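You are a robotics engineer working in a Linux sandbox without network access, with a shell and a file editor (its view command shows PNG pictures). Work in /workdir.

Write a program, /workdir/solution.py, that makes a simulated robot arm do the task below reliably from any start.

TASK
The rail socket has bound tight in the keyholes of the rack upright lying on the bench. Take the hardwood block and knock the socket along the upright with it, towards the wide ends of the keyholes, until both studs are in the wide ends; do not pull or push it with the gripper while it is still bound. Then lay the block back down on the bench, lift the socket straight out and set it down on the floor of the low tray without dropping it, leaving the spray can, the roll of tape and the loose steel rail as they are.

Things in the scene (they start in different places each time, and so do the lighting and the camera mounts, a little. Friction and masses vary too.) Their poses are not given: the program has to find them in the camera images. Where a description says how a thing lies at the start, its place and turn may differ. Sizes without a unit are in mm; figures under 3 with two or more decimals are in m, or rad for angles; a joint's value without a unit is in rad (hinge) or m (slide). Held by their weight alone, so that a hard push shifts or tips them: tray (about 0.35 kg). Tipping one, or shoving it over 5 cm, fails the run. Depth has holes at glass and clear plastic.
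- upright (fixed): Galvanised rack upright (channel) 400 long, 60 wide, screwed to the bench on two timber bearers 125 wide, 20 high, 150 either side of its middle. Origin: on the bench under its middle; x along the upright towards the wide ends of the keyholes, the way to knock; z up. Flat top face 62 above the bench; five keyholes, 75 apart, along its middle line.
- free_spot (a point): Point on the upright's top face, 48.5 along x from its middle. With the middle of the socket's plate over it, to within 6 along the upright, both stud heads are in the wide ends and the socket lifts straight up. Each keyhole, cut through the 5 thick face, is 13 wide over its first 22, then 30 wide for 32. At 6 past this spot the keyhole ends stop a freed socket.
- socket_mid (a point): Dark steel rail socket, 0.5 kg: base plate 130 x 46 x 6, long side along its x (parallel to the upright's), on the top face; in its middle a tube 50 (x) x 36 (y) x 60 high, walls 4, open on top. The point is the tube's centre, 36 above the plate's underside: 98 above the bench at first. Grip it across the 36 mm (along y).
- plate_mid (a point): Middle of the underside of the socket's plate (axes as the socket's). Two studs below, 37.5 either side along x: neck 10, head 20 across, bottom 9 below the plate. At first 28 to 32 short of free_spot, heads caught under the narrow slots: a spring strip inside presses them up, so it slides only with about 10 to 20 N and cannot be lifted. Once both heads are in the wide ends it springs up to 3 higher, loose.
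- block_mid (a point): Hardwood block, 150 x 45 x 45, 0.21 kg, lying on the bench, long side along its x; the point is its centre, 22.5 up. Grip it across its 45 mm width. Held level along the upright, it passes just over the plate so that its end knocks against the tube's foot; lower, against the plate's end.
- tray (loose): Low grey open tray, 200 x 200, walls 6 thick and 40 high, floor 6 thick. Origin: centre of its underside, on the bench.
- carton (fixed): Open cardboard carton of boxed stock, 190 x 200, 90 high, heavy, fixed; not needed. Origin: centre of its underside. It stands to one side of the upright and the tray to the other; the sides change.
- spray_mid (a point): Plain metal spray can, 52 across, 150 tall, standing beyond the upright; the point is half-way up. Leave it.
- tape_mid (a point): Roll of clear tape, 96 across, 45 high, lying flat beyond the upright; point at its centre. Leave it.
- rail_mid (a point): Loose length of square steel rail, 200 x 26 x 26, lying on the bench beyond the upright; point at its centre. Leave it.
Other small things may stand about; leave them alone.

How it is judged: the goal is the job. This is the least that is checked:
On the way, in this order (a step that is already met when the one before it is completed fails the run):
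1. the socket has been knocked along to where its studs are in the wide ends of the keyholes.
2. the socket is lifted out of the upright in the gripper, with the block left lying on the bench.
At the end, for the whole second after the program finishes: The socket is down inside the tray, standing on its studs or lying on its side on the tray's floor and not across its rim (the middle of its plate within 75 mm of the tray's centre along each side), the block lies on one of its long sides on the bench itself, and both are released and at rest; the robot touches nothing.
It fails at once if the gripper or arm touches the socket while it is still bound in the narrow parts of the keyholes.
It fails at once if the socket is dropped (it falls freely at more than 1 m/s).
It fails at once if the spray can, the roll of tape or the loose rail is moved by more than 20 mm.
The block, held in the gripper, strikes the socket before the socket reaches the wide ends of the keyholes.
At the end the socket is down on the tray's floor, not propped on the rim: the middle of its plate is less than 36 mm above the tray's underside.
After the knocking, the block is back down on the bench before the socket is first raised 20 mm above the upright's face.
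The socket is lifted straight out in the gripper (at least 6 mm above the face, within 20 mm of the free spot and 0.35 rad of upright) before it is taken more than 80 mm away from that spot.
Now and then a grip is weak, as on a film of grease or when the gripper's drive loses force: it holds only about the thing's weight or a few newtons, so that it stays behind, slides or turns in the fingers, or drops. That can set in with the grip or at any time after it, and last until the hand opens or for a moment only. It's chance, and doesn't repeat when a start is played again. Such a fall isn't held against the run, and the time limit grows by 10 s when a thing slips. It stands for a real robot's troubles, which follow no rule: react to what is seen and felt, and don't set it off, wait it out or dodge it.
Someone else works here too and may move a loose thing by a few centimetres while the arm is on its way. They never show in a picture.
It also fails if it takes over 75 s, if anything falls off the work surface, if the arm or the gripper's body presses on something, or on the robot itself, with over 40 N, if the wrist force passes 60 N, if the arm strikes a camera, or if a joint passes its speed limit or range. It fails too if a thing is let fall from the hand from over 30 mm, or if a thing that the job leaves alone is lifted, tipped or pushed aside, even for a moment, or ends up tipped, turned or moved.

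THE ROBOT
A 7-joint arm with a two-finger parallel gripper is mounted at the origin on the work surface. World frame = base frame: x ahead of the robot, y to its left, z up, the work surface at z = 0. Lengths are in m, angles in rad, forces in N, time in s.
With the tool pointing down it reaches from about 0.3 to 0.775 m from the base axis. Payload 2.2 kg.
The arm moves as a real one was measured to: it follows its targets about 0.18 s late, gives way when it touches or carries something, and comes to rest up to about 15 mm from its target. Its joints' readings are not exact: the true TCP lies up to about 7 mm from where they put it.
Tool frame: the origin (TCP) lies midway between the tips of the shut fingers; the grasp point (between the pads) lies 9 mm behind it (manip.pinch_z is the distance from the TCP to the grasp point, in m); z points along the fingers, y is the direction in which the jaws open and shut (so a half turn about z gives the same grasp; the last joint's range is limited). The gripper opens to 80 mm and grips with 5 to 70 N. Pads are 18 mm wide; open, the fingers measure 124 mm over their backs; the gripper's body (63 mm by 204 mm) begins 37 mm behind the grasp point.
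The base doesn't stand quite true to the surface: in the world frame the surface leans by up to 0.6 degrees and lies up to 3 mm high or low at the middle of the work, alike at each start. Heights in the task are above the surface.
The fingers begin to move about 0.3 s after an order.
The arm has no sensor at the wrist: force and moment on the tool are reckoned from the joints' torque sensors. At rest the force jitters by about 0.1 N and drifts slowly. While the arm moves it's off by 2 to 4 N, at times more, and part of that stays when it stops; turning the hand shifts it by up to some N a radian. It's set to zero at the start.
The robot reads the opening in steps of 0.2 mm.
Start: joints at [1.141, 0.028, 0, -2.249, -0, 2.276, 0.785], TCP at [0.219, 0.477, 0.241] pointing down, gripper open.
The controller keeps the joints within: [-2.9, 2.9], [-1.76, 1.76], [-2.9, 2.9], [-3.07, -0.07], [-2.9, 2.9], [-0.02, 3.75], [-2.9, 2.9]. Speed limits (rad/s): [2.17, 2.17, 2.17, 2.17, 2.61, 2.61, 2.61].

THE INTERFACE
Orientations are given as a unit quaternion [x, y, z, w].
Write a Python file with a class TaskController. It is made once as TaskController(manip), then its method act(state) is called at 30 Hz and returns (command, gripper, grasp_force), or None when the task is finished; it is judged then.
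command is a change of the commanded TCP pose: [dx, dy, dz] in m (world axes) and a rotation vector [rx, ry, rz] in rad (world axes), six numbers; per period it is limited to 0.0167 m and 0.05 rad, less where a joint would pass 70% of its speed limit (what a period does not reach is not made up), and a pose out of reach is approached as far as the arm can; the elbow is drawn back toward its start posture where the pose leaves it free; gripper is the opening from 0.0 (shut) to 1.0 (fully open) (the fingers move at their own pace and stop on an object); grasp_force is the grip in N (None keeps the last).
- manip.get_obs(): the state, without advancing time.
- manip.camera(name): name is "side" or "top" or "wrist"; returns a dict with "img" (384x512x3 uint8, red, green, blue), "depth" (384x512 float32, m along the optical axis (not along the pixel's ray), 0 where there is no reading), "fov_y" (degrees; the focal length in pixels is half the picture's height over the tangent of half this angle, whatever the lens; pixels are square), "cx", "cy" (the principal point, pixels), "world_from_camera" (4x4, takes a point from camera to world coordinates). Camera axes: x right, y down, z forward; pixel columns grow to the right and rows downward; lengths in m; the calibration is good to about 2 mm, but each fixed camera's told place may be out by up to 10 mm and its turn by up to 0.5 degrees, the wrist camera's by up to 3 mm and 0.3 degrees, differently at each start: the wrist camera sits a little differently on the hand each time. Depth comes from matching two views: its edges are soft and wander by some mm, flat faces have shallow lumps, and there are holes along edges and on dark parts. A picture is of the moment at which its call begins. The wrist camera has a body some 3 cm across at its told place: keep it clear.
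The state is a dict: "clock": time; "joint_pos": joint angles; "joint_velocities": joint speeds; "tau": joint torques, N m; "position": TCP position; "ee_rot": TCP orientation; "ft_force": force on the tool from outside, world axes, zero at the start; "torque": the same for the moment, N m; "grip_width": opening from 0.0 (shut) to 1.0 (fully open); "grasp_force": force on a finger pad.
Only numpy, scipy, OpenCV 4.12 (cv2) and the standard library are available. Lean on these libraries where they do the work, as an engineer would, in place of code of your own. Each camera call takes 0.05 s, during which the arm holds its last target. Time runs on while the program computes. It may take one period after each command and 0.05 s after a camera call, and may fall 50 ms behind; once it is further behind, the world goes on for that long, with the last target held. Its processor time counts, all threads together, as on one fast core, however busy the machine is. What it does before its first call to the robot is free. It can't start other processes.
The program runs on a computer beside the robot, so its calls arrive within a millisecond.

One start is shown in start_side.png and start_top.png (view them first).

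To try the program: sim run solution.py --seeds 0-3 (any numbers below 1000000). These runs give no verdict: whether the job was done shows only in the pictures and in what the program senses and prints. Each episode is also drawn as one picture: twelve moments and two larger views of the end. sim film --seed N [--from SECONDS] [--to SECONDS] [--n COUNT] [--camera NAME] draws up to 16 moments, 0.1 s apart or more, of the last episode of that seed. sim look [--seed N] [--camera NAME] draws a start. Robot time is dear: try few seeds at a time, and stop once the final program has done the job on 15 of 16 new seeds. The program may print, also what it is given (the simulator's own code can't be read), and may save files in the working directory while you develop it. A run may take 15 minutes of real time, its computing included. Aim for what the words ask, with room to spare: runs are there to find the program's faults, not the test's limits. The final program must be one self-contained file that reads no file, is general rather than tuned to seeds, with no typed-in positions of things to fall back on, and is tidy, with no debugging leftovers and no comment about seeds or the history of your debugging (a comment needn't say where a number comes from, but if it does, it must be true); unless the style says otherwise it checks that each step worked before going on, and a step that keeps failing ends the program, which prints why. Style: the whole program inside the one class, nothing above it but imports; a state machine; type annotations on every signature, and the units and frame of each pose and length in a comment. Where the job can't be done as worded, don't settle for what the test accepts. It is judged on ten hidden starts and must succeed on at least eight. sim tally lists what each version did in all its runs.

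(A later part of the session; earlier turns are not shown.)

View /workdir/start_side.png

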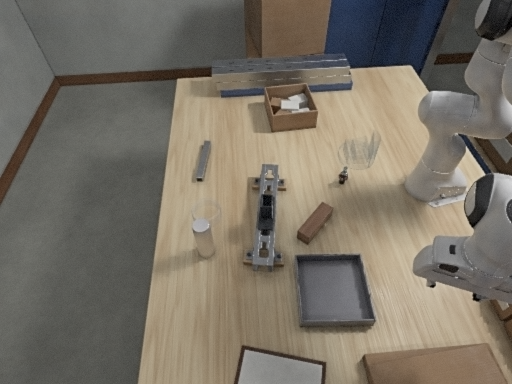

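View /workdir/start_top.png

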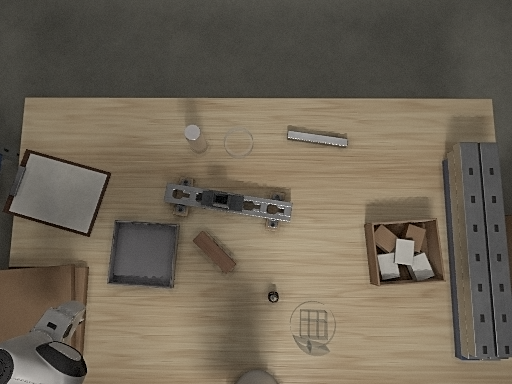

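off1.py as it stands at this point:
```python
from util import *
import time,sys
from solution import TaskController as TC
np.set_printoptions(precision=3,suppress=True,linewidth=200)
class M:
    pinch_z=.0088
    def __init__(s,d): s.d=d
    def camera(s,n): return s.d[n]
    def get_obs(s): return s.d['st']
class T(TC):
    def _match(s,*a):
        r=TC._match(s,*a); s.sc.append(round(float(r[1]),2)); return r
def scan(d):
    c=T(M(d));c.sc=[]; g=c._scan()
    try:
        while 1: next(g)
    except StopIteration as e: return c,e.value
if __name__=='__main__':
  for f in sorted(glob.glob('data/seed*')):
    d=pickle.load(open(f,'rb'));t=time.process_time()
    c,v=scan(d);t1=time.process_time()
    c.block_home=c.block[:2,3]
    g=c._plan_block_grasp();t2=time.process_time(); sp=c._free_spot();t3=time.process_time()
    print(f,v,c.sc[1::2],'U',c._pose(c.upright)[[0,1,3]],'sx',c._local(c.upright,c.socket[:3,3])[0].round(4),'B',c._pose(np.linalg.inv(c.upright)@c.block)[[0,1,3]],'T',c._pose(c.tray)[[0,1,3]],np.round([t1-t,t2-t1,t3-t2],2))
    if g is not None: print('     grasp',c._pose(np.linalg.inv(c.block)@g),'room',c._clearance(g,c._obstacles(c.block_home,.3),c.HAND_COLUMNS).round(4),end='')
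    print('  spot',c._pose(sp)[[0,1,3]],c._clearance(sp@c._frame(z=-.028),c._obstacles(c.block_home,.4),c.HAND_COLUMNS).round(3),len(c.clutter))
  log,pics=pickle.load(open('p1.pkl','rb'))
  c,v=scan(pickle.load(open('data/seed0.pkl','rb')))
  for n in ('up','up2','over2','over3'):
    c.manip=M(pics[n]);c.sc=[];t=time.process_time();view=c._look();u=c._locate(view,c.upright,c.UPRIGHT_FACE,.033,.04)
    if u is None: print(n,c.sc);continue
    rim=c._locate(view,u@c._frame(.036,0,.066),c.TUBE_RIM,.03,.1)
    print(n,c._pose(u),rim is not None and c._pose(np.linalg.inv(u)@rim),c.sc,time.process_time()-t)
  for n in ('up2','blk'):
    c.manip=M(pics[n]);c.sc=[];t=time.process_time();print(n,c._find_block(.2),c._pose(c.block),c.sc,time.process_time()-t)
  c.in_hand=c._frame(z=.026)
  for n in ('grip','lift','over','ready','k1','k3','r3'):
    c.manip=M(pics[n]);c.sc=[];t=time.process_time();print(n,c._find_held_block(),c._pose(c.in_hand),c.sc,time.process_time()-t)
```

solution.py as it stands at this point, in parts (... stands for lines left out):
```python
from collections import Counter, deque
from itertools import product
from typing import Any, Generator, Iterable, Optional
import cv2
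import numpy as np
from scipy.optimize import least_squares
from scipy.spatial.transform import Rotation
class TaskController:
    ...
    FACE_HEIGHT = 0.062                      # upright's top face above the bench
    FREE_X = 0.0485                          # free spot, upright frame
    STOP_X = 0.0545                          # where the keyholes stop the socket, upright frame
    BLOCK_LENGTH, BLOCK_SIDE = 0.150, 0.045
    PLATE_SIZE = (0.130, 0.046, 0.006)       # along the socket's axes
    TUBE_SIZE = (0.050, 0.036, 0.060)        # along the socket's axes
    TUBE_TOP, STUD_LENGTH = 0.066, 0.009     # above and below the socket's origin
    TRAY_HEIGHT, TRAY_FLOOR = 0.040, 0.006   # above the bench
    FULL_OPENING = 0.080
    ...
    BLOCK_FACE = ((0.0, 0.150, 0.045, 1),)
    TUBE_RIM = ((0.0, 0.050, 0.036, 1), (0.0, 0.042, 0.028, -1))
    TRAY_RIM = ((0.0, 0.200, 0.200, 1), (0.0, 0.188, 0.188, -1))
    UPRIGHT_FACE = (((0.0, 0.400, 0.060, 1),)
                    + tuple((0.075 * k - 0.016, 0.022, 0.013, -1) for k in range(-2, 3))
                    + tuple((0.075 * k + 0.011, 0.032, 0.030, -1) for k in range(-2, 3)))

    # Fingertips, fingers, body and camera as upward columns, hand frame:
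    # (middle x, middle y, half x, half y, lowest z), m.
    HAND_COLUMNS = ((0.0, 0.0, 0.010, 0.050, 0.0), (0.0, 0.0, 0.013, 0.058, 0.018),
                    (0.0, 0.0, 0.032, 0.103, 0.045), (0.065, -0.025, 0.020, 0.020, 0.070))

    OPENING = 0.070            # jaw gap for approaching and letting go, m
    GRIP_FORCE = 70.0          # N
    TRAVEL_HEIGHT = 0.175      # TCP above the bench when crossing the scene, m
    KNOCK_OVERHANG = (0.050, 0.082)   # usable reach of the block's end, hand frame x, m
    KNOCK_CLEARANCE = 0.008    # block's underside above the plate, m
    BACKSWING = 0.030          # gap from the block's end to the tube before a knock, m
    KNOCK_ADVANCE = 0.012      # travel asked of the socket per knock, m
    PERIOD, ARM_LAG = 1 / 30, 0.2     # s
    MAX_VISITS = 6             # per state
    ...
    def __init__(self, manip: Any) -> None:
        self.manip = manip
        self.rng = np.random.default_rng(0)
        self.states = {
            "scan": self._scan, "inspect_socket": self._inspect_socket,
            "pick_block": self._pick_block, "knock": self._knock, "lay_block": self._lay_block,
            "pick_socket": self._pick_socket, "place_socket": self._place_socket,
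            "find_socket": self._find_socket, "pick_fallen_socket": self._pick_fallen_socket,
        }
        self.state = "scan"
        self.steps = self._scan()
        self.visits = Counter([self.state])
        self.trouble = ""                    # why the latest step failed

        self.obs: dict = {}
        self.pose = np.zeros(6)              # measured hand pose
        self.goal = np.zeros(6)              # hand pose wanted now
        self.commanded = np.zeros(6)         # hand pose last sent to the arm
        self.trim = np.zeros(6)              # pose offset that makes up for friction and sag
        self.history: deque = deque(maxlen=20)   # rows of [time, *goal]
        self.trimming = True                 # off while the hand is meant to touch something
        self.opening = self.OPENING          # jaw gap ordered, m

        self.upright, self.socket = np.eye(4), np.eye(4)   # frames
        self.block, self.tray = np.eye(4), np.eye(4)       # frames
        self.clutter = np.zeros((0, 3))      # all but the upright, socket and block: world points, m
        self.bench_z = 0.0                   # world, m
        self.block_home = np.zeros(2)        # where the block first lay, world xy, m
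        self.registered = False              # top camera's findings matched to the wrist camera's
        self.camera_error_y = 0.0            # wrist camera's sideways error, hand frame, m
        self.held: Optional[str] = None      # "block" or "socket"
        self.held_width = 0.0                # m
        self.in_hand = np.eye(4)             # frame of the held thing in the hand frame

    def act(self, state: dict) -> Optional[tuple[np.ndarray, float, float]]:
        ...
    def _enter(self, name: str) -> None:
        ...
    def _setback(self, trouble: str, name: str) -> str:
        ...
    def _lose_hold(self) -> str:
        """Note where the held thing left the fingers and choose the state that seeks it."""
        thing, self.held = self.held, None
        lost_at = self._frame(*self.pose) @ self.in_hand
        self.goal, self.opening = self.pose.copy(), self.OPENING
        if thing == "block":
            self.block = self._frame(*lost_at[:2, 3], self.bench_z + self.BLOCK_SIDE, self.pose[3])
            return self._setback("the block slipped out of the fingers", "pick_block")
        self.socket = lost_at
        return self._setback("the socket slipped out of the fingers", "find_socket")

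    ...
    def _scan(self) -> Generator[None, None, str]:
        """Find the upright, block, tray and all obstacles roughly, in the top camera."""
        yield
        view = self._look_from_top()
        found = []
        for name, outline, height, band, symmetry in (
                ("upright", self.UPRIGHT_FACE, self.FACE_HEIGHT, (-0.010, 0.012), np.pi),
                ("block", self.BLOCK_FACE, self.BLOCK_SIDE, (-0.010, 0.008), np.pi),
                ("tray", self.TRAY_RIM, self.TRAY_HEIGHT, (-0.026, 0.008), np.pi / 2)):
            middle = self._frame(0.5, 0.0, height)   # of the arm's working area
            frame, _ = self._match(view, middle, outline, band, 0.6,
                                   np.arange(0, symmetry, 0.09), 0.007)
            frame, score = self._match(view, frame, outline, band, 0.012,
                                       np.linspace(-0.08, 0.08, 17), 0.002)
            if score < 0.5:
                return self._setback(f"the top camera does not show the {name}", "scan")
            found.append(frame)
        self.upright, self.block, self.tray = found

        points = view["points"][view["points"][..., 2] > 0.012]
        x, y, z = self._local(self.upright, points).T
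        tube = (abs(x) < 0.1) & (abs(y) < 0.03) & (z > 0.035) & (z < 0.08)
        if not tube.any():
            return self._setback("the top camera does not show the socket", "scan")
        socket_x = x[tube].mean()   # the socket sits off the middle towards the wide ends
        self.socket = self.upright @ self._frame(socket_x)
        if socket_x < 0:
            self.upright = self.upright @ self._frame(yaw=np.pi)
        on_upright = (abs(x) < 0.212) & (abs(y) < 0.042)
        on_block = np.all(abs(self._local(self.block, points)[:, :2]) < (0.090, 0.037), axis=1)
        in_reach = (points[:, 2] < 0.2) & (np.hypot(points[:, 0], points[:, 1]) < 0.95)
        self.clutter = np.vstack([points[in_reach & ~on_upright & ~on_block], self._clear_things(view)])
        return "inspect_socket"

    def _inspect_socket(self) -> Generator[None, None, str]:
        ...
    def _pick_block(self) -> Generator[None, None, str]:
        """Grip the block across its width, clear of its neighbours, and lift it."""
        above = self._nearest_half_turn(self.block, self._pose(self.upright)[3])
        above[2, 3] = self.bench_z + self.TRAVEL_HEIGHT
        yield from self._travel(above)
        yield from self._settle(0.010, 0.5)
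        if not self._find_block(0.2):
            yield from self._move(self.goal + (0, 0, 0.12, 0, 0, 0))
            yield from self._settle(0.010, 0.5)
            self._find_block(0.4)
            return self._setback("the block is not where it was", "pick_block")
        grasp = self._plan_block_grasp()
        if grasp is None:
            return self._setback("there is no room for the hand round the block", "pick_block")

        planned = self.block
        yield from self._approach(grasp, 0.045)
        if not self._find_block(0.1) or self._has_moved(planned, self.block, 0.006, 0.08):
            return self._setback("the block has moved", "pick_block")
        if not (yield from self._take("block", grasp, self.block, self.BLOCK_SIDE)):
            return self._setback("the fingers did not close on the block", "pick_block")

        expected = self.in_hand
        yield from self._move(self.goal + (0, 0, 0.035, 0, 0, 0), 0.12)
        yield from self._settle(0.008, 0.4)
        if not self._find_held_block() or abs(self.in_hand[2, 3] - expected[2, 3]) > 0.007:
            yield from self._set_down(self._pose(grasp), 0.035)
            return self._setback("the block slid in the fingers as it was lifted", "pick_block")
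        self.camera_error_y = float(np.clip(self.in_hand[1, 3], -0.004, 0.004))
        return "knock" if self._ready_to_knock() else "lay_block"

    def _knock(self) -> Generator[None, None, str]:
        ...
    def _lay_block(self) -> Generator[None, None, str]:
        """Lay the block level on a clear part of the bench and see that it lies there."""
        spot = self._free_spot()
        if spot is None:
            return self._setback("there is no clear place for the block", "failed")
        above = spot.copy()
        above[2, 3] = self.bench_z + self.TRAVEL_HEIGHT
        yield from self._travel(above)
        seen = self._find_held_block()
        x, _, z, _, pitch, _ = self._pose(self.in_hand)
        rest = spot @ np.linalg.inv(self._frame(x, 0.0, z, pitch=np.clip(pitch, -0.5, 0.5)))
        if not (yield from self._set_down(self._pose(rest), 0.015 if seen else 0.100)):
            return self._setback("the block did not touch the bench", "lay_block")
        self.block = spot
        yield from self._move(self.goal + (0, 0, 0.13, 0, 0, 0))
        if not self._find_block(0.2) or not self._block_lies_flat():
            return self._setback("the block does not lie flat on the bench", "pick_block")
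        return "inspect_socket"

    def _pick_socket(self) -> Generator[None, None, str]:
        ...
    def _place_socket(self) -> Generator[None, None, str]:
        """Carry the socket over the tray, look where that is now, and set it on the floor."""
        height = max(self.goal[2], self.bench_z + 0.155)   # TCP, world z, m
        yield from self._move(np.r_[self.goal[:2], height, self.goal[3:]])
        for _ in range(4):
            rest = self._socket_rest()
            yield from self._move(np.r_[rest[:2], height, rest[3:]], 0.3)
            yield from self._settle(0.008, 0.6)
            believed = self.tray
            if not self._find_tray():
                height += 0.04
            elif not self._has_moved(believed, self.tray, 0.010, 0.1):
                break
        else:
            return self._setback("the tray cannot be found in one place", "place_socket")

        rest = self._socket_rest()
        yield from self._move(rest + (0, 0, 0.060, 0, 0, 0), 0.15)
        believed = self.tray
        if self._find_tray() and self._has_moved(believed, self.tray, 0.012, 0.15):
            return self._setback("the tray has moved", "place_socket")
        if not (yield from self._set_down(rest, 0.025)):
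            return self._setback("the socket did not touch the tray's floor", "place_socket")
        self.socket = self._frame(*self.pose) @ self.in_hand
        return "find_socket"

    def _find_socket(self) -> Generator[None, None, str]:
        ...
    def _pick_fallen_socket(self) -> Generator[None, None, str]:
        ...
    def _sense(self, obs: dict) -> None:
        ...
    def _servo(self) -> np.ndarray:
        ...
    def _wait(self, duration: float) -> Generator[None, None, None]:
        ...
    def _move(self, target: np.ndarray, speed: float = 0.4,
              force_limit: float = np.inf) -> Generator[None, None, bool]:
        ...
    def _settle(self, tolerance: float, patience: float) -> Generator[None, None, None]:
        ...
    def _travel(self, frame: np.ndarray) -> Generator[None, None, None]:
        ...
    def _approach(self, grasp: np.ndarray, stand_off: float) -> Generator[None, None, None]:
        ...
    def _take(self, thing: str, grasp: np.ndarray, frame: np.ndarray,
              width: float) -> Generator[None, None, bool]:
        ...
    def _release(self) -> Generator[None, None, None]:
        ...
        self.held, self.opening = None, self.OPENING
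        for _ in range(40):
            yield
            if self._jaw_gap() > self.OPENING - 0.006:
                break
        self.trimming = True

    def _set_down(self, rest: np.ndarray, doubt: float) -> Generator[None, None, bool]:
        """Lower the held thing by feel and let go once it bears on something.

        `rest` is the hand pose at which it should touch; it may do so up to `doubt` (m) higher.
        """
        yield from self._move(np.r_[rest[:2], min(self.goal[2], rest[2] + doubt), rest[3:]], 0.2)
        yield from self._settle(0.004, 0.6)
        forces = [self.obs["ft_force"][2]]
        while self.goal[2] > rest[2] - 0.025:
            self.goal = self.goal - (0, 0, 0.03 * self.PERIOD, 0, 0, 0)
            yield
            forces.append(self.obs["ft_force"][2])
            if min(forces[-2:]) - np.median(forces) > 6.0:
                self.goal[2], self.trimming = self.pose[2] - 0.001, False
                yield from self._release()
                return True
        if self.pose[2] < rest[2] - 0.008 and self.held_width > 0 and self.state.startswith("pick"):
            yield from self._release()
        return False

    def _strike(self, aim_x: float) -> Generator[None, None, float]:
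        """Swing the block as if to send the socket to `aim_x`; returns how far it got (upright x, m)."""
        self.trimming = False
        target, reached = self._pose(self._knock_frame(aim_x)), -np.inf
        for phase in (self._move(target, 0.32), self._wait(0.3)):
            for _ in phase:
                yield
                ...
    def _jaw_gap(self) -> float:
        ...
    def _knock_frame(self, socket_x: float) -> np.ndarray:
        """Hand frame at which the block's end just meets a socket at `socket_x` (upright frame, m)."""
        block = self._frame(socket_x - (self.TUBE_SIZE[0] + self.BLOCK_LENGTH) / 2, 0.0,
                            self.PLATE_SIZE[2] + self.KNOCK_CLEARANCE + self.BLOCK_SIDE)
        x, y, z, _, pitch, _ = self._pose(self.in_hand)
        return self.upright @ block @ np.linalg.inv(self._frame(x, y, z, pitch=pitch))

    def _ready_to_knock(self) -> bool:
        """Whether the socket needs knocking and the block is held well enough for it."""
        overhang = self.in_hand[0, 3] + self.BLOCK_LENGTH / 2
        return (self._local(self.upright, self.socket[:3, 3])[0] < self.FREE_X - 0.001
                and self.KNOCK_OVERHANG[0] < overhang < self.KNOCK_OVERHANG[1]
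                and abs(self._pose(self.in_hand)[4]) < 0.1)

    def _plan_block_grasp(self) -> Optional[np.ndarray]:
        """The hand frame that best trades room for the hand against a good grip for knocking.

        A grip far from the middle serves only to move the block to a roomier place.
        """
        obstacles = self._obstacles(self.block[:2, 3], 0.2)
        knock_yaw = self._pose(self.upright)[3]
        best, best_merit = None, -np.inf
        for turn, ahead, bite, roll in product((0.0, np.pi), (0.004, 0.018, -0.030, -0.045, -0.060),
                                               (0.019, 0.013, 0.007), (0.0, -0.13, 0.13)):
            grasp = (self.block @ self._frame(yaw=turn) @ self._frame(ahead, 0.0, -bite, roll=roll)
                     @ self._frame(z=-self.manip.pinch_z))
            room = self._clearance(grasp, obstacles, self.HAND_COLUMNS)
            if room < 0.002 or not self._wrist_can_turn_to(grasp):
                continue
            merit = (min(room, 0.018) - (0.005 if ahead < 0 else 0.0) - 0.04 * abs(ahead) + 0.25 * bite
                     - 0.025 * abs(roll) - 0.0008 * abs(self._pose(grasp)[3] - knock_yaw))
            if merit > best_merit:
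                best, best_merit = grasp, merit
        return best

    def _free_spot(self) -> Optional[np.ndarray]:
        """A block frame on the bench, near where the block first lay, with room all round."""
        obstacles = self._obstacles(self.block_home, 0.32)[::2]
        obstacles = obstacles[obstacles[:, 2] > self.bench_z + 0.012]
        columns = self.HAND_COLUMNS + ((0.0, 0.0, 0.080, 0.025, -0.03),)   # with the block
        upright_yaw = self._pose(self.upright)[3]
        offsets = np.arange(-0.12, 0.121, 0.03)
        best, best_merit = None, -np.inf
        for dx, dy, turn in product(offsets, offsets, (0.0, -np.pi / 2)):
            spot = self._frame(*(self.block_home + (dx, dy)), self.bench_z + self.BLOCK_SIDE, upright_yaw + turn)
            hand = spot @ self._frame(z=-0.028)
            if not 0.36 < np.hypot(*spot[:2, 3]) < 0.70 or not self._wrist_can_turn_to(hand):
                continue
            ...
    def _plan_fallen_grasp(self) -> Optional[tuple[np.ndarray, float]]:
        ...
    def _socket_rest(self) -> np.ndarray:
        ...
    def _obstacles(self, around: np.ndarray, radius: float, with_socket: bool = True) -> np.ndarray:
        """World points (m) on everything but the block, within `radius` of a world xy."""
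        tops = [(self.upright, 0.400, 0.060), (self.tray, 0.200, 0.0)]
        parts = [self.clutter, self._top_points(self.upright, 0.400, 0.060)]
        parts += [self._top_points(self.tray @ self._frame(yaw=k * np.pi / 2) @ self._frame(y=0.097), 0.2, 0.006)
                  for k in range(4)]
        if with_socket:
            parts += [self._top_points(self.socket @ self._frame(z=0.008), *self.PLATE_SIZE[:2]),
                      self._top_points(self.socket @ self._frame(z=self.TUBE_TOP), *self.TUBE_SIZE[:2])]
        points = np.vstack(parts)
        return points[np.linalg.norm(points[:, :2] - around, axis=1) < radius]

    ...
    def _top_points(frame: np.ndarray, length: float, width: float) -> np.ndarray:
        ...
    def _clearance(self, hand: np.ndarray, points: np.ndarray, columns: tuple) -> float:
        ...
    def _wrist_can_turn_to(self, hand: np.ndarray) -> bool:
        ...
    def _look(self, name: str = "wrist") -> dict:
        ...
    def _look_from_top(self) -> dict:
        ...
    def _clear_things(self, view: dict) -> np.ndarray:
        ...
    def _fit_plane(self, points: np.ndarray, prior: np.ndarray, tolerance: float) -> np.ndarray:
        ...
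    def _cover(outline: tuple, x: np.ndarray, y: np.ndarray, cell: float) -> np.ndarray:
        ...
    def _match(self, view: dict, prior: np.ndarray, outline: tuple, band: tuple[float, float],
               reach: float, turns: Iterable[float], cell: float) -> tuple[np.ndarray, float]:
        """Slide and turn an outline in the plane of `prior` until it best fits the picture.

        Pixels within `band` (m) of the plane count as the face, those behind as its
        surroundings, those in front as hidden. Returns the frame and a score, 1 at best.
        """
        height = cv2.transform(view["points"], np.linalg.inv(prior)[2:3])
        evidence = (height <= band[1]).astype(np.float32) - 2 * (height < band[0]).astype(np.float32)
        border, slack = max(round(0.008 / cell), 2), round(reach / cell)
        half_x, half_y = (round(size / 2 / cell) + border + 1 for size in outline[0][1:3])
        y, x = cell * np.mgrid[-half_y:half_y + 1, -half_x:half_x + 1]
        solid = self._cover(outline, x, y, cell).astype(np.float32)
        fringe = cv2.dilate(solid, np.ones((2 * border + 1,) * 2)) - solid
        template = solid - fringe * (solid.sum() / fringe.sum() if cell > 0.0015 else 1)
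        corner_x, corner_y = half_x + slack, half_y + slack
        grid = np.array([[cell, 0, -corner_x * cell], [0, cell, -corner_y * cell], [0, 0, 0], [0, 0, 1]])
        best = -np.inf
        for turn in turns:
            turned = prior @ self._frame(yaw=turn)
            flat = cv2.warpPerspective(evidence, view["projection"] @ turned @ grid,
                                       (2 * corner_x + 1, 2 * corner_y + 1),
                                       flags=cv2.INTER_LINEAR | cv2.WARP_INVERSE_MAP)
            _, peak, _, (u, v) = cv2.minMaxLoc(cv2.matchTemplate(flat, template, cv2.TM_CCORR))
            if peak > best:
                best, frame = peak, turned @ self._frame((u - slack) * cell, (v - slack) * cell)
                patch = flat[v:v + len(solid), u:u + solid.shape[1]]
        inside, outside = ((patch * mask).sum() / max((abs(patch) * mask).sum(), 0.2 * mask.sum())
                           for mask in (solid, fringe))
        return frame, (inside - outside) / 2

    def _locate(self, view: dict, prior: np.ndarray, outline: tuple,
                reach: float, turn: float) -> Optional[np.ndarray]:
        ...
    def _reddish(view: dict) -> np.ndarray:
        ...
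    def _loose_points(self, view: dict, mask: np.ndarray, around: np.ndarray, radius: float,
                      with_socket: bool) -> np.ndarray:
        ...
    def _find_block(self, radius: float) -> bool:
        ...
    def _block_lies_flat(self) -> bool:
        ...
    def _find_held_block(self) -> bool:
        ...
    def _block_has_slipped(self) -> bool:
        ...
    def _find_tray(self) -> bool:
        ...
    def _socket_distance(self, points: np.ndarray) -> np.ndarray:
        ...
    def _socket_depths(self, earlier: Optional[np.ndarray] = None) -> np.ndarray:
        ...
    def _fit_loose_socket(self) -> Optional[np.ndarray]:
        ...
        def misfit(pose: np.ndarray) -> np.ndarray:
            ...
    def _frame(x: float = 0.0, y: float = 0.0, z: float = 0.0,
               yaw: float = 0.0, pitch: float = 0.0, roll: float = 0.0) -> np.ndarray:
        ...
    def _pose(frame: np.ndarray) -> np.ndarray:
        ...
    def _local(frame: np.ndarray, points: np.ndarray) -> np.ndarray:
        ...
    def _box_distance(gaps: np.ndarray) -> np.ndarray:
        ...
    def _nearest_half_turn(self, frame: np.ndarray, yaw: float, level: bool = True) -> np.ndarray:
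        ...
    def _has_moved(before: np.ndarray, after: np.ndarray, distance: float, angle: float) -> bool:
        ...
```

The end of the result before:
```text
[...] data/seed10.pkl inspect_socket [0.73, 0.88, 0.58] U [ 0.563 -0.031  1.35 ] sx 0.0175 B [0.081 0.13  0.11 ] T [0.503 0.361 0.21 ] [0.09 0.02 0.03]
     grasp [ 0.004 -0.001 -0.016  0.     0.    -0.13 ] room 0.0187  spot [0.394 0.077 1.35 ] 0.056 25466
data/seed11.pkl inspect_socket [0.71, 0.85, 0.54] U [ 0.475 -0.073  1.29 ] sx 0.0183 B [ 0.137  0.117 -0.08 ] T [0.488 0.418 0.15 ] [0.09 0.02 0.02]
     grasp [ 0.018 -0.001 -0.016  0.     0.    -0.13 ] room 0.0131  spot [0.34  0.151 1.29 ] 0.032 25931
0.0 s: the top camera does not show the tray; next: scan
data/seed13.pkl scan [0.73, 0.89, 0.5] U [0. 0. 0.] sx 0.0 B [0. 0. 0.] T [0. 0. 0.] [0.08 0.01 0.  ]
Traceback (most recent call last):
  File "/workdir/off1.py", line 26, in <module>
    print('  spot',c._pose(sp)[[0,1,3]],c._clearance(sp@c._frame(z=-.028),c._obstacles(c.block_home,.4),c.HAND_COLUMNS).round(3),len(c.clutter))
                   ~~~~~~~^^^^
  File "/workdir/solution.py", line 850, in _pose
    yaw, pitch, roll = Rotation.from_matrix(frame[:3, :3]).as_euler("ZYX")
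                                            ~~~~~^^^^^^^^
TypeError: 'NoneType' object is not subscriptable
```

```bash
cd /workdir; wc -l solution.py; sed -i 's/if score < 0.5:/if score < 0.35:/' solution.py; export OMP_NUM_THREADS=1 OPENBLAS_NUM_THREADS=1; python3 off1.py
cat > off2.py <<'E'
from off1 import *
# score margin: best vs best once the true thing is blanked
for lo in (-.028,-.026,-.022):
  out=[]
  for f in sorted(glob.glob('data/seed*')):
    c,v=scan(pickle.load(open(f,'rb')));view=c._look_from_top()
    a=c._match(view,c._frame(.5,0,.04),c.TRAY_RIM,(lo,.008),.6,np.arange(0,1.57,.09),.007)[1]
    m=np.all(abs(c._local(c.tray,view['points'])[...,:2])<.12,-1);view['points'][m,2]=0
    fr,b=c._match(view,c._frame(.5,0,.04),c.TRAY_RIM,(lo,.008),.6,np.arange(0,1.57,.09),.007)
    out.append((round(float(a),2),round(float(b),2)))
  print(lo,out)
out=[]
for f in sorted(glob.glob('data/seed*')):
    c,v=scan(pickle.load(open(f,'rb')));view=c._look_from_top()
    A=(c._frame(.5,0,.045),c.BLOCK_FACE,(-.01,.008),.6,np.arange(0,3.14,.09),.007)
    a=c._match(view,*A)[1]
    m=np.all(abs(c._local(c.block,view['points'])[...,:2])<(.09,.04),-1);view['points'][m,2]=0
    fr,b=c._match(view,*A);out.append((round(float(a),2),round(float(b),2),fr[:2,3].round(2).tolist()))
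print(out)
E
python3 off2.py
```

```text
874 solution.py
data/seed0.pkl inspect_socket [0.76, 0.83, 0.58] U [ 0.6  -0.    1.28] sx 0.0206 B [-0.039  0.161  0.34 ] T [ 0.528 -0.418  1.4  ] [0.09 0.02 0.03]
     grasp [ 0.004  0.    -0.028  0.     0.     0.   ] room 0.0245  spot [0.404 0.039 1.28 ] 0.065 25946
data/seed1.pkl inspect_socket [0.74, 0.9, 0.56] U [0.696 0.074 1.84 ] sx 0.0186 B [-0.016  0.221  1.12 ] T [ 0.542  0.408 -0.02 ] [0.08 0.02 0.03]
     grasp [ 0.004  0.    -0.028  0.     0.     0.   ] room 0.114  spot [0.488 0.    1.84 ] 0.054 25766
data/seed10.pkl inspect_socket [0.73, 0.88, 0.58] U [ 0.563 -0.031  1.35 ] sx 0.0175 B [0.081 0.13  0.11 ] T [0.503 0.361 0.21 ] [0.09 0.02 0.03]
     grasp [ 0.004 -0.001 -0.016  0.     0.    -0.13 ] room 0.0187  spot [0.394 0.077 1.35 ] 0.056 25466
data/seed11.pkl inspect_socket [0.71, 0.85, 0.54] U [ 0.475 -0.073  1.29 ] sx 0.0183 B [ 0.137  0.117 -0.08 ] T [0.488 0.418 0.15 ] [0.09 0.02 0.03]
     grasp [ 0.018 -0.001 -0.016  0.     0.    -0.13 ] room 0.0131  spot [0.34  0.151 1.29 ] 0.032 25931
data/seed13.pkl inspect_socket [0.73, 0.89, 0.5] U [0.689 0.023 1.42 ] sx 0.0231 B [-0.023  0.247  0.45 ] T [ 0.526 -0.471 -0.03 ] [0.09 0.02 0.03]
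     grasp [ 0.004  0.    -0.028  0.     0.     0.   ] room 0.0515  spot [0.441 0.037 1.42 ] 0.067 26137
data/seed2.pkl inspect_socket [0.76, 0.91, 0.54] U [0.599 0.08  1.33 ] sx 0.0175 B [-0.082  0.132 -0.02 ] T [ 0.441 -0.382  0.08 ] [0.08 0.02 0.04]
     grasp [ 0.004 -0.001 -0.016  0.     0.    -0.13 ] room 0.0203  spot [0.391 0.032 1.33 ] 0.051 24308
data/seed20.pkl inspect_socket [0.74, 0.86, 0.56] U [ 0.544 -0.005  1.58 ] sx 0.0248 B [-0.015  0.101 -0.26 ] T [ 0.457 -0.387  0.15 ] [0.08 0.02 0.03]
     grasp [-0.018 -0.001 -0.016 -3.142  0.     0.13 ] room 0.0145  spot [0.353 0.099 1.58 ] 0.048 26114
data/seed21.pkl inspect_socket [0.76, 0.89, 0.52] U [ 0.59  -0.099  1.32 ] sx 0.0177 B [ 0.225  0.087 -0.87 ] T [ 0.488 -0.437  0.09 ] [0.09 0.02 0.04]
     grasp [-0.06   0.    -0.028  0.     0.     0.   ] room 0.0084  spot [0.442 0.081 1.32 ] 0.045 25776
data/seed23.pkl inspect_socket [0.77, 0.88, 0.52] U [0.618 0.048 1.33 ] sx 0.0213 B [ 0.012  0.193 -0.82 ] T [ 0.546 -0.464  1.52 ] [0.08 0.02 0.04]
     grasp [-0.03  -0.    -0.028  0.     0.     0.   ] room 0.0211  spot [0.374 0.076 1.33 ] 0.05 25959
data/seed28.pkl inspect_socket [0.72, 0.83, 0.56] U [0.563 0.127 1.3  ] sx 0.0233 B [-0.013  0.145  1.26 ] T [ 0.381 -0.383  1.51 ] [0.08 0.02 0.04]
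     grasp [-0.004  0.    -0.028  3.142  0.     0.   ] room 0.0175  spot [0.359 0.093 1.3  ] 0.048 25169
data/seed3.pkl inspect_socket [0.73, 0.89, 0.5] U [0.528 0.05  1.62 ] sx 0.0149 B [-0.221  0.112  0.94 ] T [0.539 0.468 0.23 ] [0.08 0.02 0.04]
     grasp [ 0.018 -0.001 -0.028  0.     0.    -0.13 ] room 0.0173  spot [ 0.367 -0.176  1.62 ] 0.039 25309
data/seed30.pkl inspect_socket [0.74, 0.89, 0.57] U [0.52  0.069 1.63 ] sx 0.0249 B [-0.014  0.101  0.24 ] T [ 0.513 -0.336  0.15 ] [0.08 0.01 0.03]
     grasp [-0.045 -0.001 -0.022  0.     0.    -0.13 ] room 0.0043  spot [0.33  0.169 1.63 ] 0.043 25920
data/seed4.pkl inspect_socket [0.75, 0.91, 0.59] U [0.572 0.048 1.31 ] sx 0.0226 B [-0.047  0.15   0.75 ] T [0.392 0.327 1.51 ] [0.08 0.02 0.03]
     grasp [ 0.004  0.    -0.028  0.     0.     0.   ] room 0.0252  spot [0.386 0.072 1.31 ] 0.053 24702
data/seed5.pkl inspect_socket [0.76, 0.89, 0.6] U [0.683 0.011 1.44 ] sx 0.0156 B [0.047 0.252 1.4  ] T [ 0.353 -0.278  0.17 ] [0.08 0.02 0.03]
     grasp [ 0.004  0.    -0.028  0.     0.     0.   ] room 0.061  spot [0.439 0.091 1.44 ] 0.086 25379
data/seed6.pkl inspect_socket [0.71, 0.85, 0.53] U [0.573 0.074 1.5  ] sx 0.0261 B [-0.039  0.132 -0.02 ] T [ 0.538 -0.315  0.14 ] [0.09 0.02 0.03]
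     grasp [ 0.004 -0.001 -0.016  0.     0.    -0.13 ] room 0.0204  spot [0.379 0.045 1.5  ] 0.059 26209
up [ 0.6   -0.01   0.067  1.28   0.011 -0.004] [ 0.019  0.     0.066  0.012  0.    -0.003] [0.74, 0.91, 0.74, 0.83] 0.036406917999999955
up2 [ 0.6   -0.01   0.067  1.285  0.011 -0.003] [ 0.019 -0.     0.066 -0.012 -0.005 -0.009] [0.74, 0.91, 0.79, 0.82] 0.03624459800000013
over2 [ 0.597 -0.018  0.067  1.28   0.01   0.024] [ 0.063  0.005  0.068  0.047 -0.017 -0.031] [0.63, 0.64, 0.8, 0.85] 0.0359724680000002
over3 [ 0.6   -0.01   0.067  1.275  0.009 -0.002] False [0.82, 0.92, 0.71, 0.55] 0.03624914800000001
up2 True [ 0.437 -0.003  0.049  1.633  0.012  0.006] [0.76, 0.96] 0.02256561700000015
blk True [ 0.435  0.001  0.051  1.641  0.006 -0.001] [0.98, 0.95] 0.02156767600000009
grip True [-0.006 -0.002  0.027  0.035  0.001 -0.001] [0.76, 0.96] 0.015111182000000056
lift True [-0.006 -0.003  0.027  0.047  0.001 -0.002] [0.75, 0.96] 0.015365032000000056
over True [-0.006 -0.003  0.027  0.047  0.002 -0.001] [0.77, 0.96] 0.01532708199999977
ready True [-0.006 -0.004  0.027  0.035  0.003 -0.003] [0.81, 0.96] 0.015787771999999922
k1 True [ 0.    -0.001  0.027  0.     0.001 -0.003] [0.69, 0.89] 0.016096312000000168
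k3 True [ 0.    -0.001  0.027 -0.     0.003  0.003] [0.66, 0.89] 0.015776153000000015
r3 True [-0.005 -0.003  0.027  0.047  0.002 -0.002] [0.77, 0.96] 0.015807001999999848
-0.028 [(0.72, 0.54), (0.77, 0.52), (0.7, 0.49), (0.71, 0.64), (0.68, 0.61), (0.68, 0.61), (0.71, 0.59), (0.72, 0.49), (0.72, 0.61), (0.75, 0.57), (0.63, 0.6), (0.66, 0.53), (0.74, 0.58), (0.72, 0.47), (0.54, 0.53)]
-0.026 [(0.73, 0.55), (0.8, 0.54), (0.7, 0.62), (0.74, 0.64), (0.7, 0.57), (0.7, 0.61), (0.73, 0.58), (0.77, 0.48), (0.73, 0.64), (0.77, 0.57), (0.62, 0.63), (0.63, 0.52), (0.75, 0.62), (0.7, 0.65), (0.53, 0.52)]
-0.022 [(0.7, 0.56), (0.79, 0.57), (0.65, 0.66), (0.67, 0.66), (0.69, 0.58), (0.7, 0.6), (0.71, 0.55), (0.81, 0.51), (0.7, 0.67), (0.75, 0.61), (0.64, 0.63), (0.61, 0.46), (0.75, 0.66), (0.65, 0.72), (0.51, 0.5)]
[(0.79, 0.57, [0.46, 0.25]), (0.85, 0.51, [0.52, -0.5]), (0.85, 0.49, [0.37, -0.49]), (0.8, 0.49, [0.49, -0.48]), (0.83, 0.52, [0.46, 0.35]), (0.86, 0.51, [0.39, 0.24]), (0.82, 0.46, [0.52, 0.45]), (0.82, 0.54, [0.49, 0.38]), (0.81, 0.54, [0.41, 0.27]), (0.81, 0.56, [0.4, 0.44]), (0.83, 0.54, [0.42, -0.43]), (0.81, 0.49, [0.45, 0.46]), (0.85, 0.48, [0.43, -0.33]), (0.83, 0.53, [0.41, 0.41]), (0.82, 0.49, [0.35, 0.28])]
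```

```bash
cd /workdir; cat > off3.py <<'E'
from off1 import *
for f in ('data/seed0.pkl','data/seed1.pkl','data/seed2.pkl','data/seed3.pkl'):
    c=T(M(pickle.load(open(f,'rb'))));v=c._look();P=c._local(v['hand'],v['points']).reshape(-1,3);P=P[(P[:,2]>-.01)]*1000
    print(f)
    for z in range(-4,48,6):
        s=P[(P[:,2]>=z)&(P[:,2]<z+3)&(abs(P[:,0])<16)]
        print('  z',z,[ (np.percentile(q[:,1],[2,98]).round(1).tolist(),np.percentile(q[:,0],98).round(1).item()) for q in (s[s[:,1]>0],s[s[:,1]<0]) if len(q)>5])
    b=P[(P[:,0]>20)&(P[:,2]>35)];print('  body',np.percentile(b[:,2],[1,50]),np.percentile(b[:,0],[1,50,99]))
E
python3 off3.py
```

```text
data/seed0.pkl
  z -4 [([40.4, 71.6], 3.3), ([-68.2, -42.0], 3.1)]
  z 2 [([38.1, 55.9], 6.8), ([-69.4, -41.3], 6.9)]
  z 8 [([38.9, 53.4], 7.5), ([-59.7, -41.4], 7.5)]
  z 14 [([37.8, 52.7], 7.6), ([-55.4, -41.3], 7.4)]
  z 20 [([46.5, 53.4], 7.6), ([-59.4, -50.1], 7.9)]
  z 26 [([49.2, 52.8], 5.6), ([-63.4, -53.4], 8.5)]
  z 32 [([15.6, 46.6], -1.5), ([-68.1, -22.4], 9.2)]
  z 38 [([4.9, 33.8], 5.8), ([-72.0, -20.0], 9.6)]
  z 44 [([1.1, 31.2], 12.6), ([-80.6, -1.0], 13.3)]
Traceback (most recent call last):
  File "/workdir/off3.py", line 8, in <module>
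    b=P[(P[:,0]>20)&(P[:,2]>35)];print('  body',np.percentile(b[:,2],[1,50]),np.percentile(b[:,0],[1,50,99]))
                                                ~~~~~~~~~~~~~^^^^^^^^^^^^^^^
IndexError: index -1 is out of bounds for axis 0 with size 0
```

```bash
cd /workdir; cat > ed1.py <<'E'
import re
s=open('solution.py').read()
def rep(a,b,n=1):
    global s
    assert s.count(a)==n,(a,s.count(a))
    s=s.replace(a,b)
def fn(name,new):
    global s
    m=re.search(r'    def '+name+r'\(.*?(?=\n    (?:def |@static|# ---))',s,re.S); s=s[:m.start()]+new.lstrip('\n').rstrip()+'\n'+s[m.end():]
if __name__=='__main__':
  rep('''((0.0, 0.0, 0.010, 0.050, 0.0), (0.0, 0.0, 0.013, 0.058, 0.018),
''','''((0.0, 0.0, 0.010, 0.052, 0.0), (0.0, 0.0, 0.012, 0.058, 0.020),
''')
  rep("OPENING = 0.070 ","OPENING = 0.072 ")
  rep('''        fringe = cv2.dilate(solid, np.ones((2 * border + 1,) * 2)) - solid
''','''        filled = self._cover(outline[:1], x, y, cell).astype(np.float32)
        fringe = cv2.dilate(filled, np.ones((2 * border + 1,) * 2)) - solid
''')
  rep('''        x, y, z, _, pitch, _ = self._pose(self.in_hand)
        return self.upright @ block @ np.linalg.inv(self._frame(x, y, z, pitch=pitch))
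''','''        return self.upright @ block @ np.linalg.inv(self.in_hand)
''')
  rep('''        x, _, z, _, pitch, _ = self._pose(self.in_hand)
        rest = spot @ np.linalg.inv(self._frame(x, 0.0, z, pitch=np.clip(pitch, -0.5, 0.5)))
        if not (yield from self._set_down(self._pose(rest), 0.015 if seen else 0.100)):
            return self._setback("the block did not touch the bench", "lay_block")
''','''        rest = self._pose(spot @ np.linalg.inv(self.in_hand))
        if not (yield from self._set_down(rest, 0.015 if seen else 0.100)):
            return self._setback("the block met something above the bench", "lay_block")
''')
  rep('''        self.camera_error_y = float(np.clip(self.in_hand[1, 3], -0.004, 0.004))
''','''        pads_y = self._local(self.in_hand, np.array([0.0, 0.0, self.manip.pinch_z]))[1]   # truly zero
        self.camera_error_y = float(np.clip(-pads_y, -0.004, 0.004))
''')
  rep('''        if not (yield from self._set_down(rest, 0.025)):
            return self._setback("the socket did not touch the tray's floor", "place_socket")
''','''        if not (yield from self._set_down(rest, 0.030)):
            return self._setback("the socket met something above the tray's floor", "place_socket")
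''')
  fn('_set_down','''
    def _set_down(self, rest: np.ndarray, doubt: float) -> Generator[None, None, bool]:
        """Lower the held thing by feel and let go once it is down; fail if it is stopped too high.

        `rest` is the hand pose at which it should touch; it may do so up to `doubt` (m)
        higher. In a weak grip it touches without much force, so going well past `rest` also counts.
        """
        near = np.r_[rest[:2], min(self.goal[2], rest[2] + doubt), rest[3:]]
        if not (yield from self._move(near, 0.2, 18.0)):
            return False
        yield from self._settle(0.005, 0.5)
        forces = [self.obs["ft_force"][2]]
        while self.pose[2] > rest[2] - 0.008 and self.goal[2] > rest[2] - 0.030:
            self.goal = self.goal - (0, 0, 0.03 * self.PERIOD, 0, 0, 0)
            yield
            forces.append(self.obs["ft_force"][2])
            if min(forces[-2:]) - np.median(forces) > (6.0 if self.pose[2] < rest[2] + 0.008 else 11.0):
                break
        self.goal[2], self.trimming = self.pose[2] - 0.001, False
        yield from self._release()
        return True
''')
  fn('_plan_block_grasp','''
    def _plan_block_grasp(self) -> Optional[np.ndarray]:
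        """The hand frame that best trades room for the hand against a good grip for knocking.

        A grip far from the middle serves only to move the block to a roomier place.
        """
        obstacles = self._obstacles(self.block[:2, 3], 0.2)
        turn_to_knock = self._pose(self.block)[3] - self._pose(self.upright)[3]
        # Each choice is a (value, cost) pair, block frame; the cost is the room (m) it must gain.
        turns = [(turn, 0.001 * (1 - np.cos(turn + turn_to_knock))) for turn in (0.0, np.pi)]
        aheads = ((0.004, 0.0), (0.018, 0.001), (-0.030, 0.005), (-0.048, 0.006), (-0.063, 0.007))
        sides = ((0.0, 0.0), (-0.006, 0.002), (0.006, 0.002))
        bites = ((0.019, 0.0), (0.013, 0.001), (0.007, 0.003))
        rolls = ((0.0, 0.0), (-0.12, 0.003), (0.12, 0.003), (-0.2, 0.006), (0.2, 0.006))
        choices = np.array(list(product(turns, aheads, sides, bites, rolls)))
        costs = choices[..., 1].sum(axis=1)
        ample, best, best_merit = 0.018, None, -np.inf
        for index in np.argsort(costs):
            if ample - costs[index] <= best_merit:
                break
            turn, ahead, side, bite, roll = choices[index, :, 0]
            grasp = (self.block @ self._frame(yaw=turn) @ self._frame(ahead, side, -bite, roll=roll)
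                     @ self._frame(z=-self.manip.pinch_z))
            room = min(self._clearance(grasp, obstacles, self.HAND_COLUMNS), ample)
            merit = room - max(0.010 - room, 0.0) - costs[index]
            if room > 0.002 and merit > best_merit and self._wrist_can_turn_to(grasp):
                best, best_merit = grasp, merit
        return best
''')
  rep('''        tops = [(self.upright, 0.400, 0.060), (self.tray, 0.200, 0.0)]
''','')
  rep('''self._top_points(self.socket @ self._frame(z=self.TUBE_TOP), *self.TUBE_SIZE[:2])]''','''self._top_points(self.socket @ self._frame(z=self.TUBE_TOP), 0.056, 0.042)]   # 3 mm to spare''')
  open('solution.py','w').write(s)
E
python3 ed1.py; export OMP_NUM_THREADS=1 OPENBLAS_NUM_THREADS=1; python3 off1.py; python3 off2.py
cat > dev.py <<'E'
import sys, os, pickle, time
import numpy as np
sys.path.insert(0,'/workdir')
import solution
np.set_printoptions(precision=1,suppress=True,linewidth=200)
class Spy:
    def __init__(s,m,o): s.m=m; s.o=o; s.pinch_z=m.pinch_z; s.n=0
    def get_obs(s): return s.m.get_obs()
    def camera(s,n):
        c=s.m.camera(n); s.n+=1
        pickle.dump({n:c,'st':s.o.obs,'state':s.o.state,'c':{k:np.copy(getattr(s.o,k)) for k in('upright','socket','block','tray','in_hand','bench_z')}},open(f'{s.o.dir}/{s.n:02d}_{s.o.state}.pkl','wb')); return c
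def P(c,f): return (c._pose(f)*1000).round(0).astype(int).tolist()
class TaskController(solution.TaskController):
    def __init__(s,m):
        s.dir=f'/workdir/runs/{int(time.time())%100000}_{os.getpid()}'; os.makedirs(s.dir); print(s.dir)
        s.f=open(s.dir+'/log.pkl','wb'); super().__init__(Spy(m,s))
    def act(s,st):
        r=super().act(st)
        pickle.dump(dict(st,state=s.state,goal=s.goal.copy(),pose=s.pose,trim=s.trim,cmd=s.commanded,held=s.held),s.f); s.f.flush()
        return r
    def _enter(s,n):
        x=''
        if s.state=='inspect_socket': x=f'socket {P(s,np.linalg.inv(s.upright)@s.socket)}'
        if s.state in('pick_block','knock'): x=f'in_hand {P(s,s.in_hand)} camy {s.camera_error_y*1000:.1f}'
        if s.state=='lay_block': x=f'block {P(s,s.block)}'
        if s.state=='find_socket': x=f'in tray {P(s,np.linalg.inv(s.tray)@s.socket)}'
        print(f"{s.obs['clock']:.1f} {s.state} -> {n} {x}"); super()._enter(n)
    def _strike(s,a):
        r=yield from super()._strike(a); print(f'   strike aim {a*1000:.1f} reached {r*1000:.1f}'); return r
    def _plan_block_grasp(s):
        g=super()._plan_block_grasp()
        if g is not None: print('   grasp',P(s,np.linalg.inv(s.block)@g),'room',round(1000*s._clearance(g,s._obstacles(s.block[:2,3],.2),s.HAND_COLUMNS)))
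        return g
    def _set_down(s,rest,d):
        r=yield from super()._set_down(rest,d); print('   set down',r,((s.pose-rest)*1000)); return r
E
mkdir -p runs
```

```text
data/seed0.pkl inspect_socket [0.75, 0.83, 0.88] U [ 0.6  -0.    1.28] sx 0.0206 B [-0.039  0.161  0.34 ] T [ 0.528 -0.418  1.4  ] [0.08 0.   0.03]
     grasp [ 0.004  0.    -0.028  0.     0.     0.   ] room 0.0245  spot [0.404 0.039 1.28 ] 0.065 25946
data/seed1.pkl inspect_socket [0.74, 0.9, 0.88] U [0.696 0.074 1.84 ] sx 0.0186 B [-0.016  0.221  1.12 ] T [ 0.542  0.408 -0.02 ] [0.08 0.   0.03]
     grasp [ 0.004  0.    -0.028  0.     0.     0.   ] room 0.114  spot [0.488 0.    1.84 ] 0.054 25766
data/seed10.pkl inspect_socket [0.73, 0.88, 0.86] U [ 0.563 -0.031  1.35 ] sx 0.0175 B [0.081 0.13  0.11 ] T [0.503 0.361 0.2  ] [0.08 0.01 0.03]
     grasp [ 0.004 -0.001 -0.016  0.     0.    -0.12 ] room 0.0176  spot [0.394 0.077 1.35 ] 0.056 25466
data/seed11.pkl inspect_socket [0.7, 0.85, 0.84] U [ 0.475 -0.073  1.29 ] sx 0.0183 B [ 0.137  0.117 -0.08 ] T [0.488 0.416 0.15 ] [0.08 0.03 0.02]
     grasp [ 0.004  0.006 -0.016  0.     0.     0.   ] room 0.0116  spot [0.34  0.151 1.29 ] 0.032 25931
data/seed13.pkl inspect_socket [0.73, 0.89, 0.84] U [0.689 0.023 1.42 ] sx 0.0231 B [-0.023  0.247  0.45 ] T [ 0.526 -0.469 -0.04 ] [0.08 0.   0.03]
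     grasp [ 0.004  0.    -0.028  0.     0.     0.   ] room 0.0515  spot [0.441 0.037 1.42 ] 0.067 26137
data/seed2.pkl inspect_socket [0.75, 0.91, 0.85] U [0.599 0.08  1.33 ] sx 0.0175 B [-0.082  0.132 -0.02 ] T [ 0.441 -0.382  0.08 ] [0.08 0.01 0.03]
     grasp [ 0.004  0.005 -0.022  0.     0.    -0.12 ] room 0.0192  spot [0.391 0.032 1.33 ] 0.051 24308
data/seed20.pkl inspect_socket [0.72, 0.86, 0.85] U [ 0.544 -0.005  1.58 ] sx 0.0248 B [-0.015  0.101 -0.26 ] T [ 0.456 -0.385  0.15 ] [0.08 0.03 0.03]
     grasp [-0.018 -0.002 -0.016 -3.142  0.     0.2  ] room 0.0182  spot [0.353 0.099 1.58 ] 0.048 26114
data/seed21.pkl inspect_socket [0.76, 0.89, 0.87] U [ 0.59  -0.099  1.32 ] sx 0.0177 B [ 0.225  0.087 -0.87 ] T [ 0.488 -0.435  0.09 ] [0.08 0.06 0.04]
     grasp [-0.063 -0.006 -0.016  0.     0.     0.   ] room 0.0158  spot [0.442 0.081 1.32 ] 0.045 25776
data/seed23.pkl inspect_socket [0.76, 0.88, 0.84] U [0.618 0.048 1.33 ] sx 0.0213 B [ 0.012  0.193 -0.82 ] T [ 0.546 -0.462  1.52 ] [0.08 0.01 0.03]
     grasp [-0.03  -0.    -0.028  0.     0.     0.   ] room 0.0211  spot [0.374 0.076 1.33 ] 0.05 25959
data/seed28.pkl inspect_socket [0.71, 0.83, 0.87] U [0.563 0.127 1.3  ] sx 0.0233 B [-0.013  0.145  1.26 ] T [ 0.381 -0.383  1.51 ] [0.08 0.   0.03]
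     grasp [-0.004  0.    -0.028  3.142  0.     0.   ] room 0.0175  spot [0.359 0.093 1.3  ] 0.048 25169
data/seed3.pkl inspect_socket [0.72, 0.89, 0.84] U [0.528 0.05  1.62 ] sx 0.0149 B [-0.221  0.112  0.94 ] T [0.539 0.468 0.22 ] [0.08 0.01 0.03]
     grasp [ 0.018 -0.001 -0.028  0.     0.    -0.12 ] room 0.0177  spot [ 0.367 -0.176  1.62 ] 0.039 25309
data/seed30.pkl inspect_socket [0.72, 0.89, 0.86] U [0.52  0.069 1.63 ] sx 0.0249 B [-0.014  0.101  0.24 ] T [ 0.511 -0.336  0.14 ] [0.09 0.06 0.03]
     grasp [ 0.063  0.004 -0.028  3.142  0.     0.2  ] room 0.0112  spot [0.33  0.169 1.63 ] 0.043 25920
data/seed4.pkl inspect_socket [0.74, 0.91, 0.87] U [0.572 0.048 1.31 ] sx 0.0226 B [-0.047  0.15   0.75 ] T [0.392 0.327 1.5  ] [0.08 0.   0.02]
     grasp [ 0.004  0.    -0.028  0.     0.     0.   ] room 0.0252  spot [0.386 0.072 1.31 ] 0.053 24702
data/seed5.pkl inspect_socket [0.76, 0.89, 0.86] U [0.683 0.013 1.44 ] sx 0.0136 B [0.045 0.252 1.4  ] T [ 0.353 -0.278  0.17 ] [0.09 0.   0.03]
     grasp [ 0.004  0.    -0.028  0.     0.     0.   ] room 0.061  spot [0.439 0.091 1.44 ] 0.086 25378
data/seed6.pkl inspect_socket [0.7, 0.85, 0.82] U [0.573 0.074 1.5  ] sx 0.0261 B [-0.039  0.132 -0.02 ] T [ 0.538 -0.315  0.14 ] [0.09 0.01 0.03]
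     grasp [ 0.004  0.005 -0.022  0.     0.    -0.12 ] room 0.0193  spot [0.379 0.045 1.5  ] 0.059 26209
up [ 0.6   -0.01   0.067  1.28   0.011 -0.004] [ 0.019 -0.     0.066  0.012  0.001 -0.009] [0.73, 0.91, 0.7, 0.83] 0.03667987799999972
up2 [ 0.6   -0.01   0.067  1.285  0.011 -0.003] [ 0.019 -0.     0.066 -0.012 -0.005 -0.009] [0.72, 0.91, 0.78, 0.82] 0.03680152899999989
over2 [ 0.597 -0.018  0.067  1.28   0.01   0.024] [ 0.063  0.005  0.068  0.035 -0.01  -0.033] [0.61, 0.61, 0.78, 0.84] 0.034958006999999736
over3 [ 0.6   -0.01   0.067  1.275  0.009 -0.002] False [0.82, 0.92, 0.69, 0.55] 0.03413307599999982
up2 True [ 0.437 -0.003  0.049  1.633  0.012  0.006] [0.76, 0.96] 0.020381694999999755
blk True [ 0.435  0.001  0.051  1.641  0.006 -0.001] [0.98, 0.95] 0.01979033500000016
grip True [-0.006 -0.002  0.027  0.035  0.001 -0.001] [0.76, 0.96] 0.013996040999999959
lift True [-0.006 -0.003  0.027  0.047  0.001 -0.002] [0.75, 0.96] 0.014171581000000266
over True [-0.006 -0.003  0.027  0.047  0.002 -0.001] [0.77, 0.96] 0.014362331000000061
ready True [-0.006 -0.004  0.027  0.035  0.003 -0.003] [0.81, 0.96] 0.014308441000000283
k1 True [ 0.    -0.001  0.027  0.     0.001 -0.003] [0.69, 0.89] 0.014396940999999774
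k3 True [ 0.    -0.001  0.027 -0.     0.003  0.003] [0.66, 0.89] 0.014326720999999765
r3 True [-0.005 -0.003  0.027  0.047  0.002 -0.002] [0.77, 0.96] 0.014474730999999963
-0.028 [(0.82, 0.27), (0.86, 0.33), (0.79, 0.32), (0.82, 0.3), (0.81, 0.29), (0.8, 0.29), (0.8, 0.21), (0.84, 0.27), (0.82, 0.25), (0.84, 0.34), (0.75, 0.29), (0.77, 0.26), (0.83, 0.31), (0.8, 0.25), (0.65, 0.24)]
-0.026 [(0.81, 0.28), (0.86, 0.32), (0.78, 0.31), (0.82, 0.3), (0.81, 0.28), (0.8, 0.29), (0.81, 0.21), (0.86, 0.26), (0.83, 0.25), (0.85, 0.34), (0.72, 0.29), (0.72, 0.25), (0.82, 0.31), (0.77, 0.24), (0.63, 0.24)]
-0.022 [(0.75, 0.28), (0.83, 0.34), (0.71, 0.3), (0.73, 0.29), (0.76, 0.27), (0.76, 0.29), (0.76, 0.22), (0.86, 0.25), (0.75, 0.24), (0.8, 0.34), (0.7, 0.29), (0.66, 0.24), (0.78, 0.3), (0.7, 0.2), (0.58, 0.25)]
[(0.79, 0.57, [0.46, 0.25]), (0.85, 0.51, [0.52, -0.5]), (0.85, 0.49, [0.37, -0.49]), (0.8, 0.49, [0.49, -0.48]), (0.83, 0.52, [0.46, 0.35]), (0.86, 0.51, [0.39, 0.24]), (0.82, 0.46, [0.52, 0.45]), (0.82, 0.54, [0.49, 0.38]), (0.81, 0.54, [0.41, 0.27]), (0.81, 0.56, [0.4, 0.44]), (0.83, 0.54, [0.42, -0.43]), (0.81, 0.49, [0.45, 0.46]), (0.85, 0.48, [0.43, -0.33]), (0.83, 0.53, [0.41, 0.41]), (0.82, 0.49, [0.35, 0.28])]
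```

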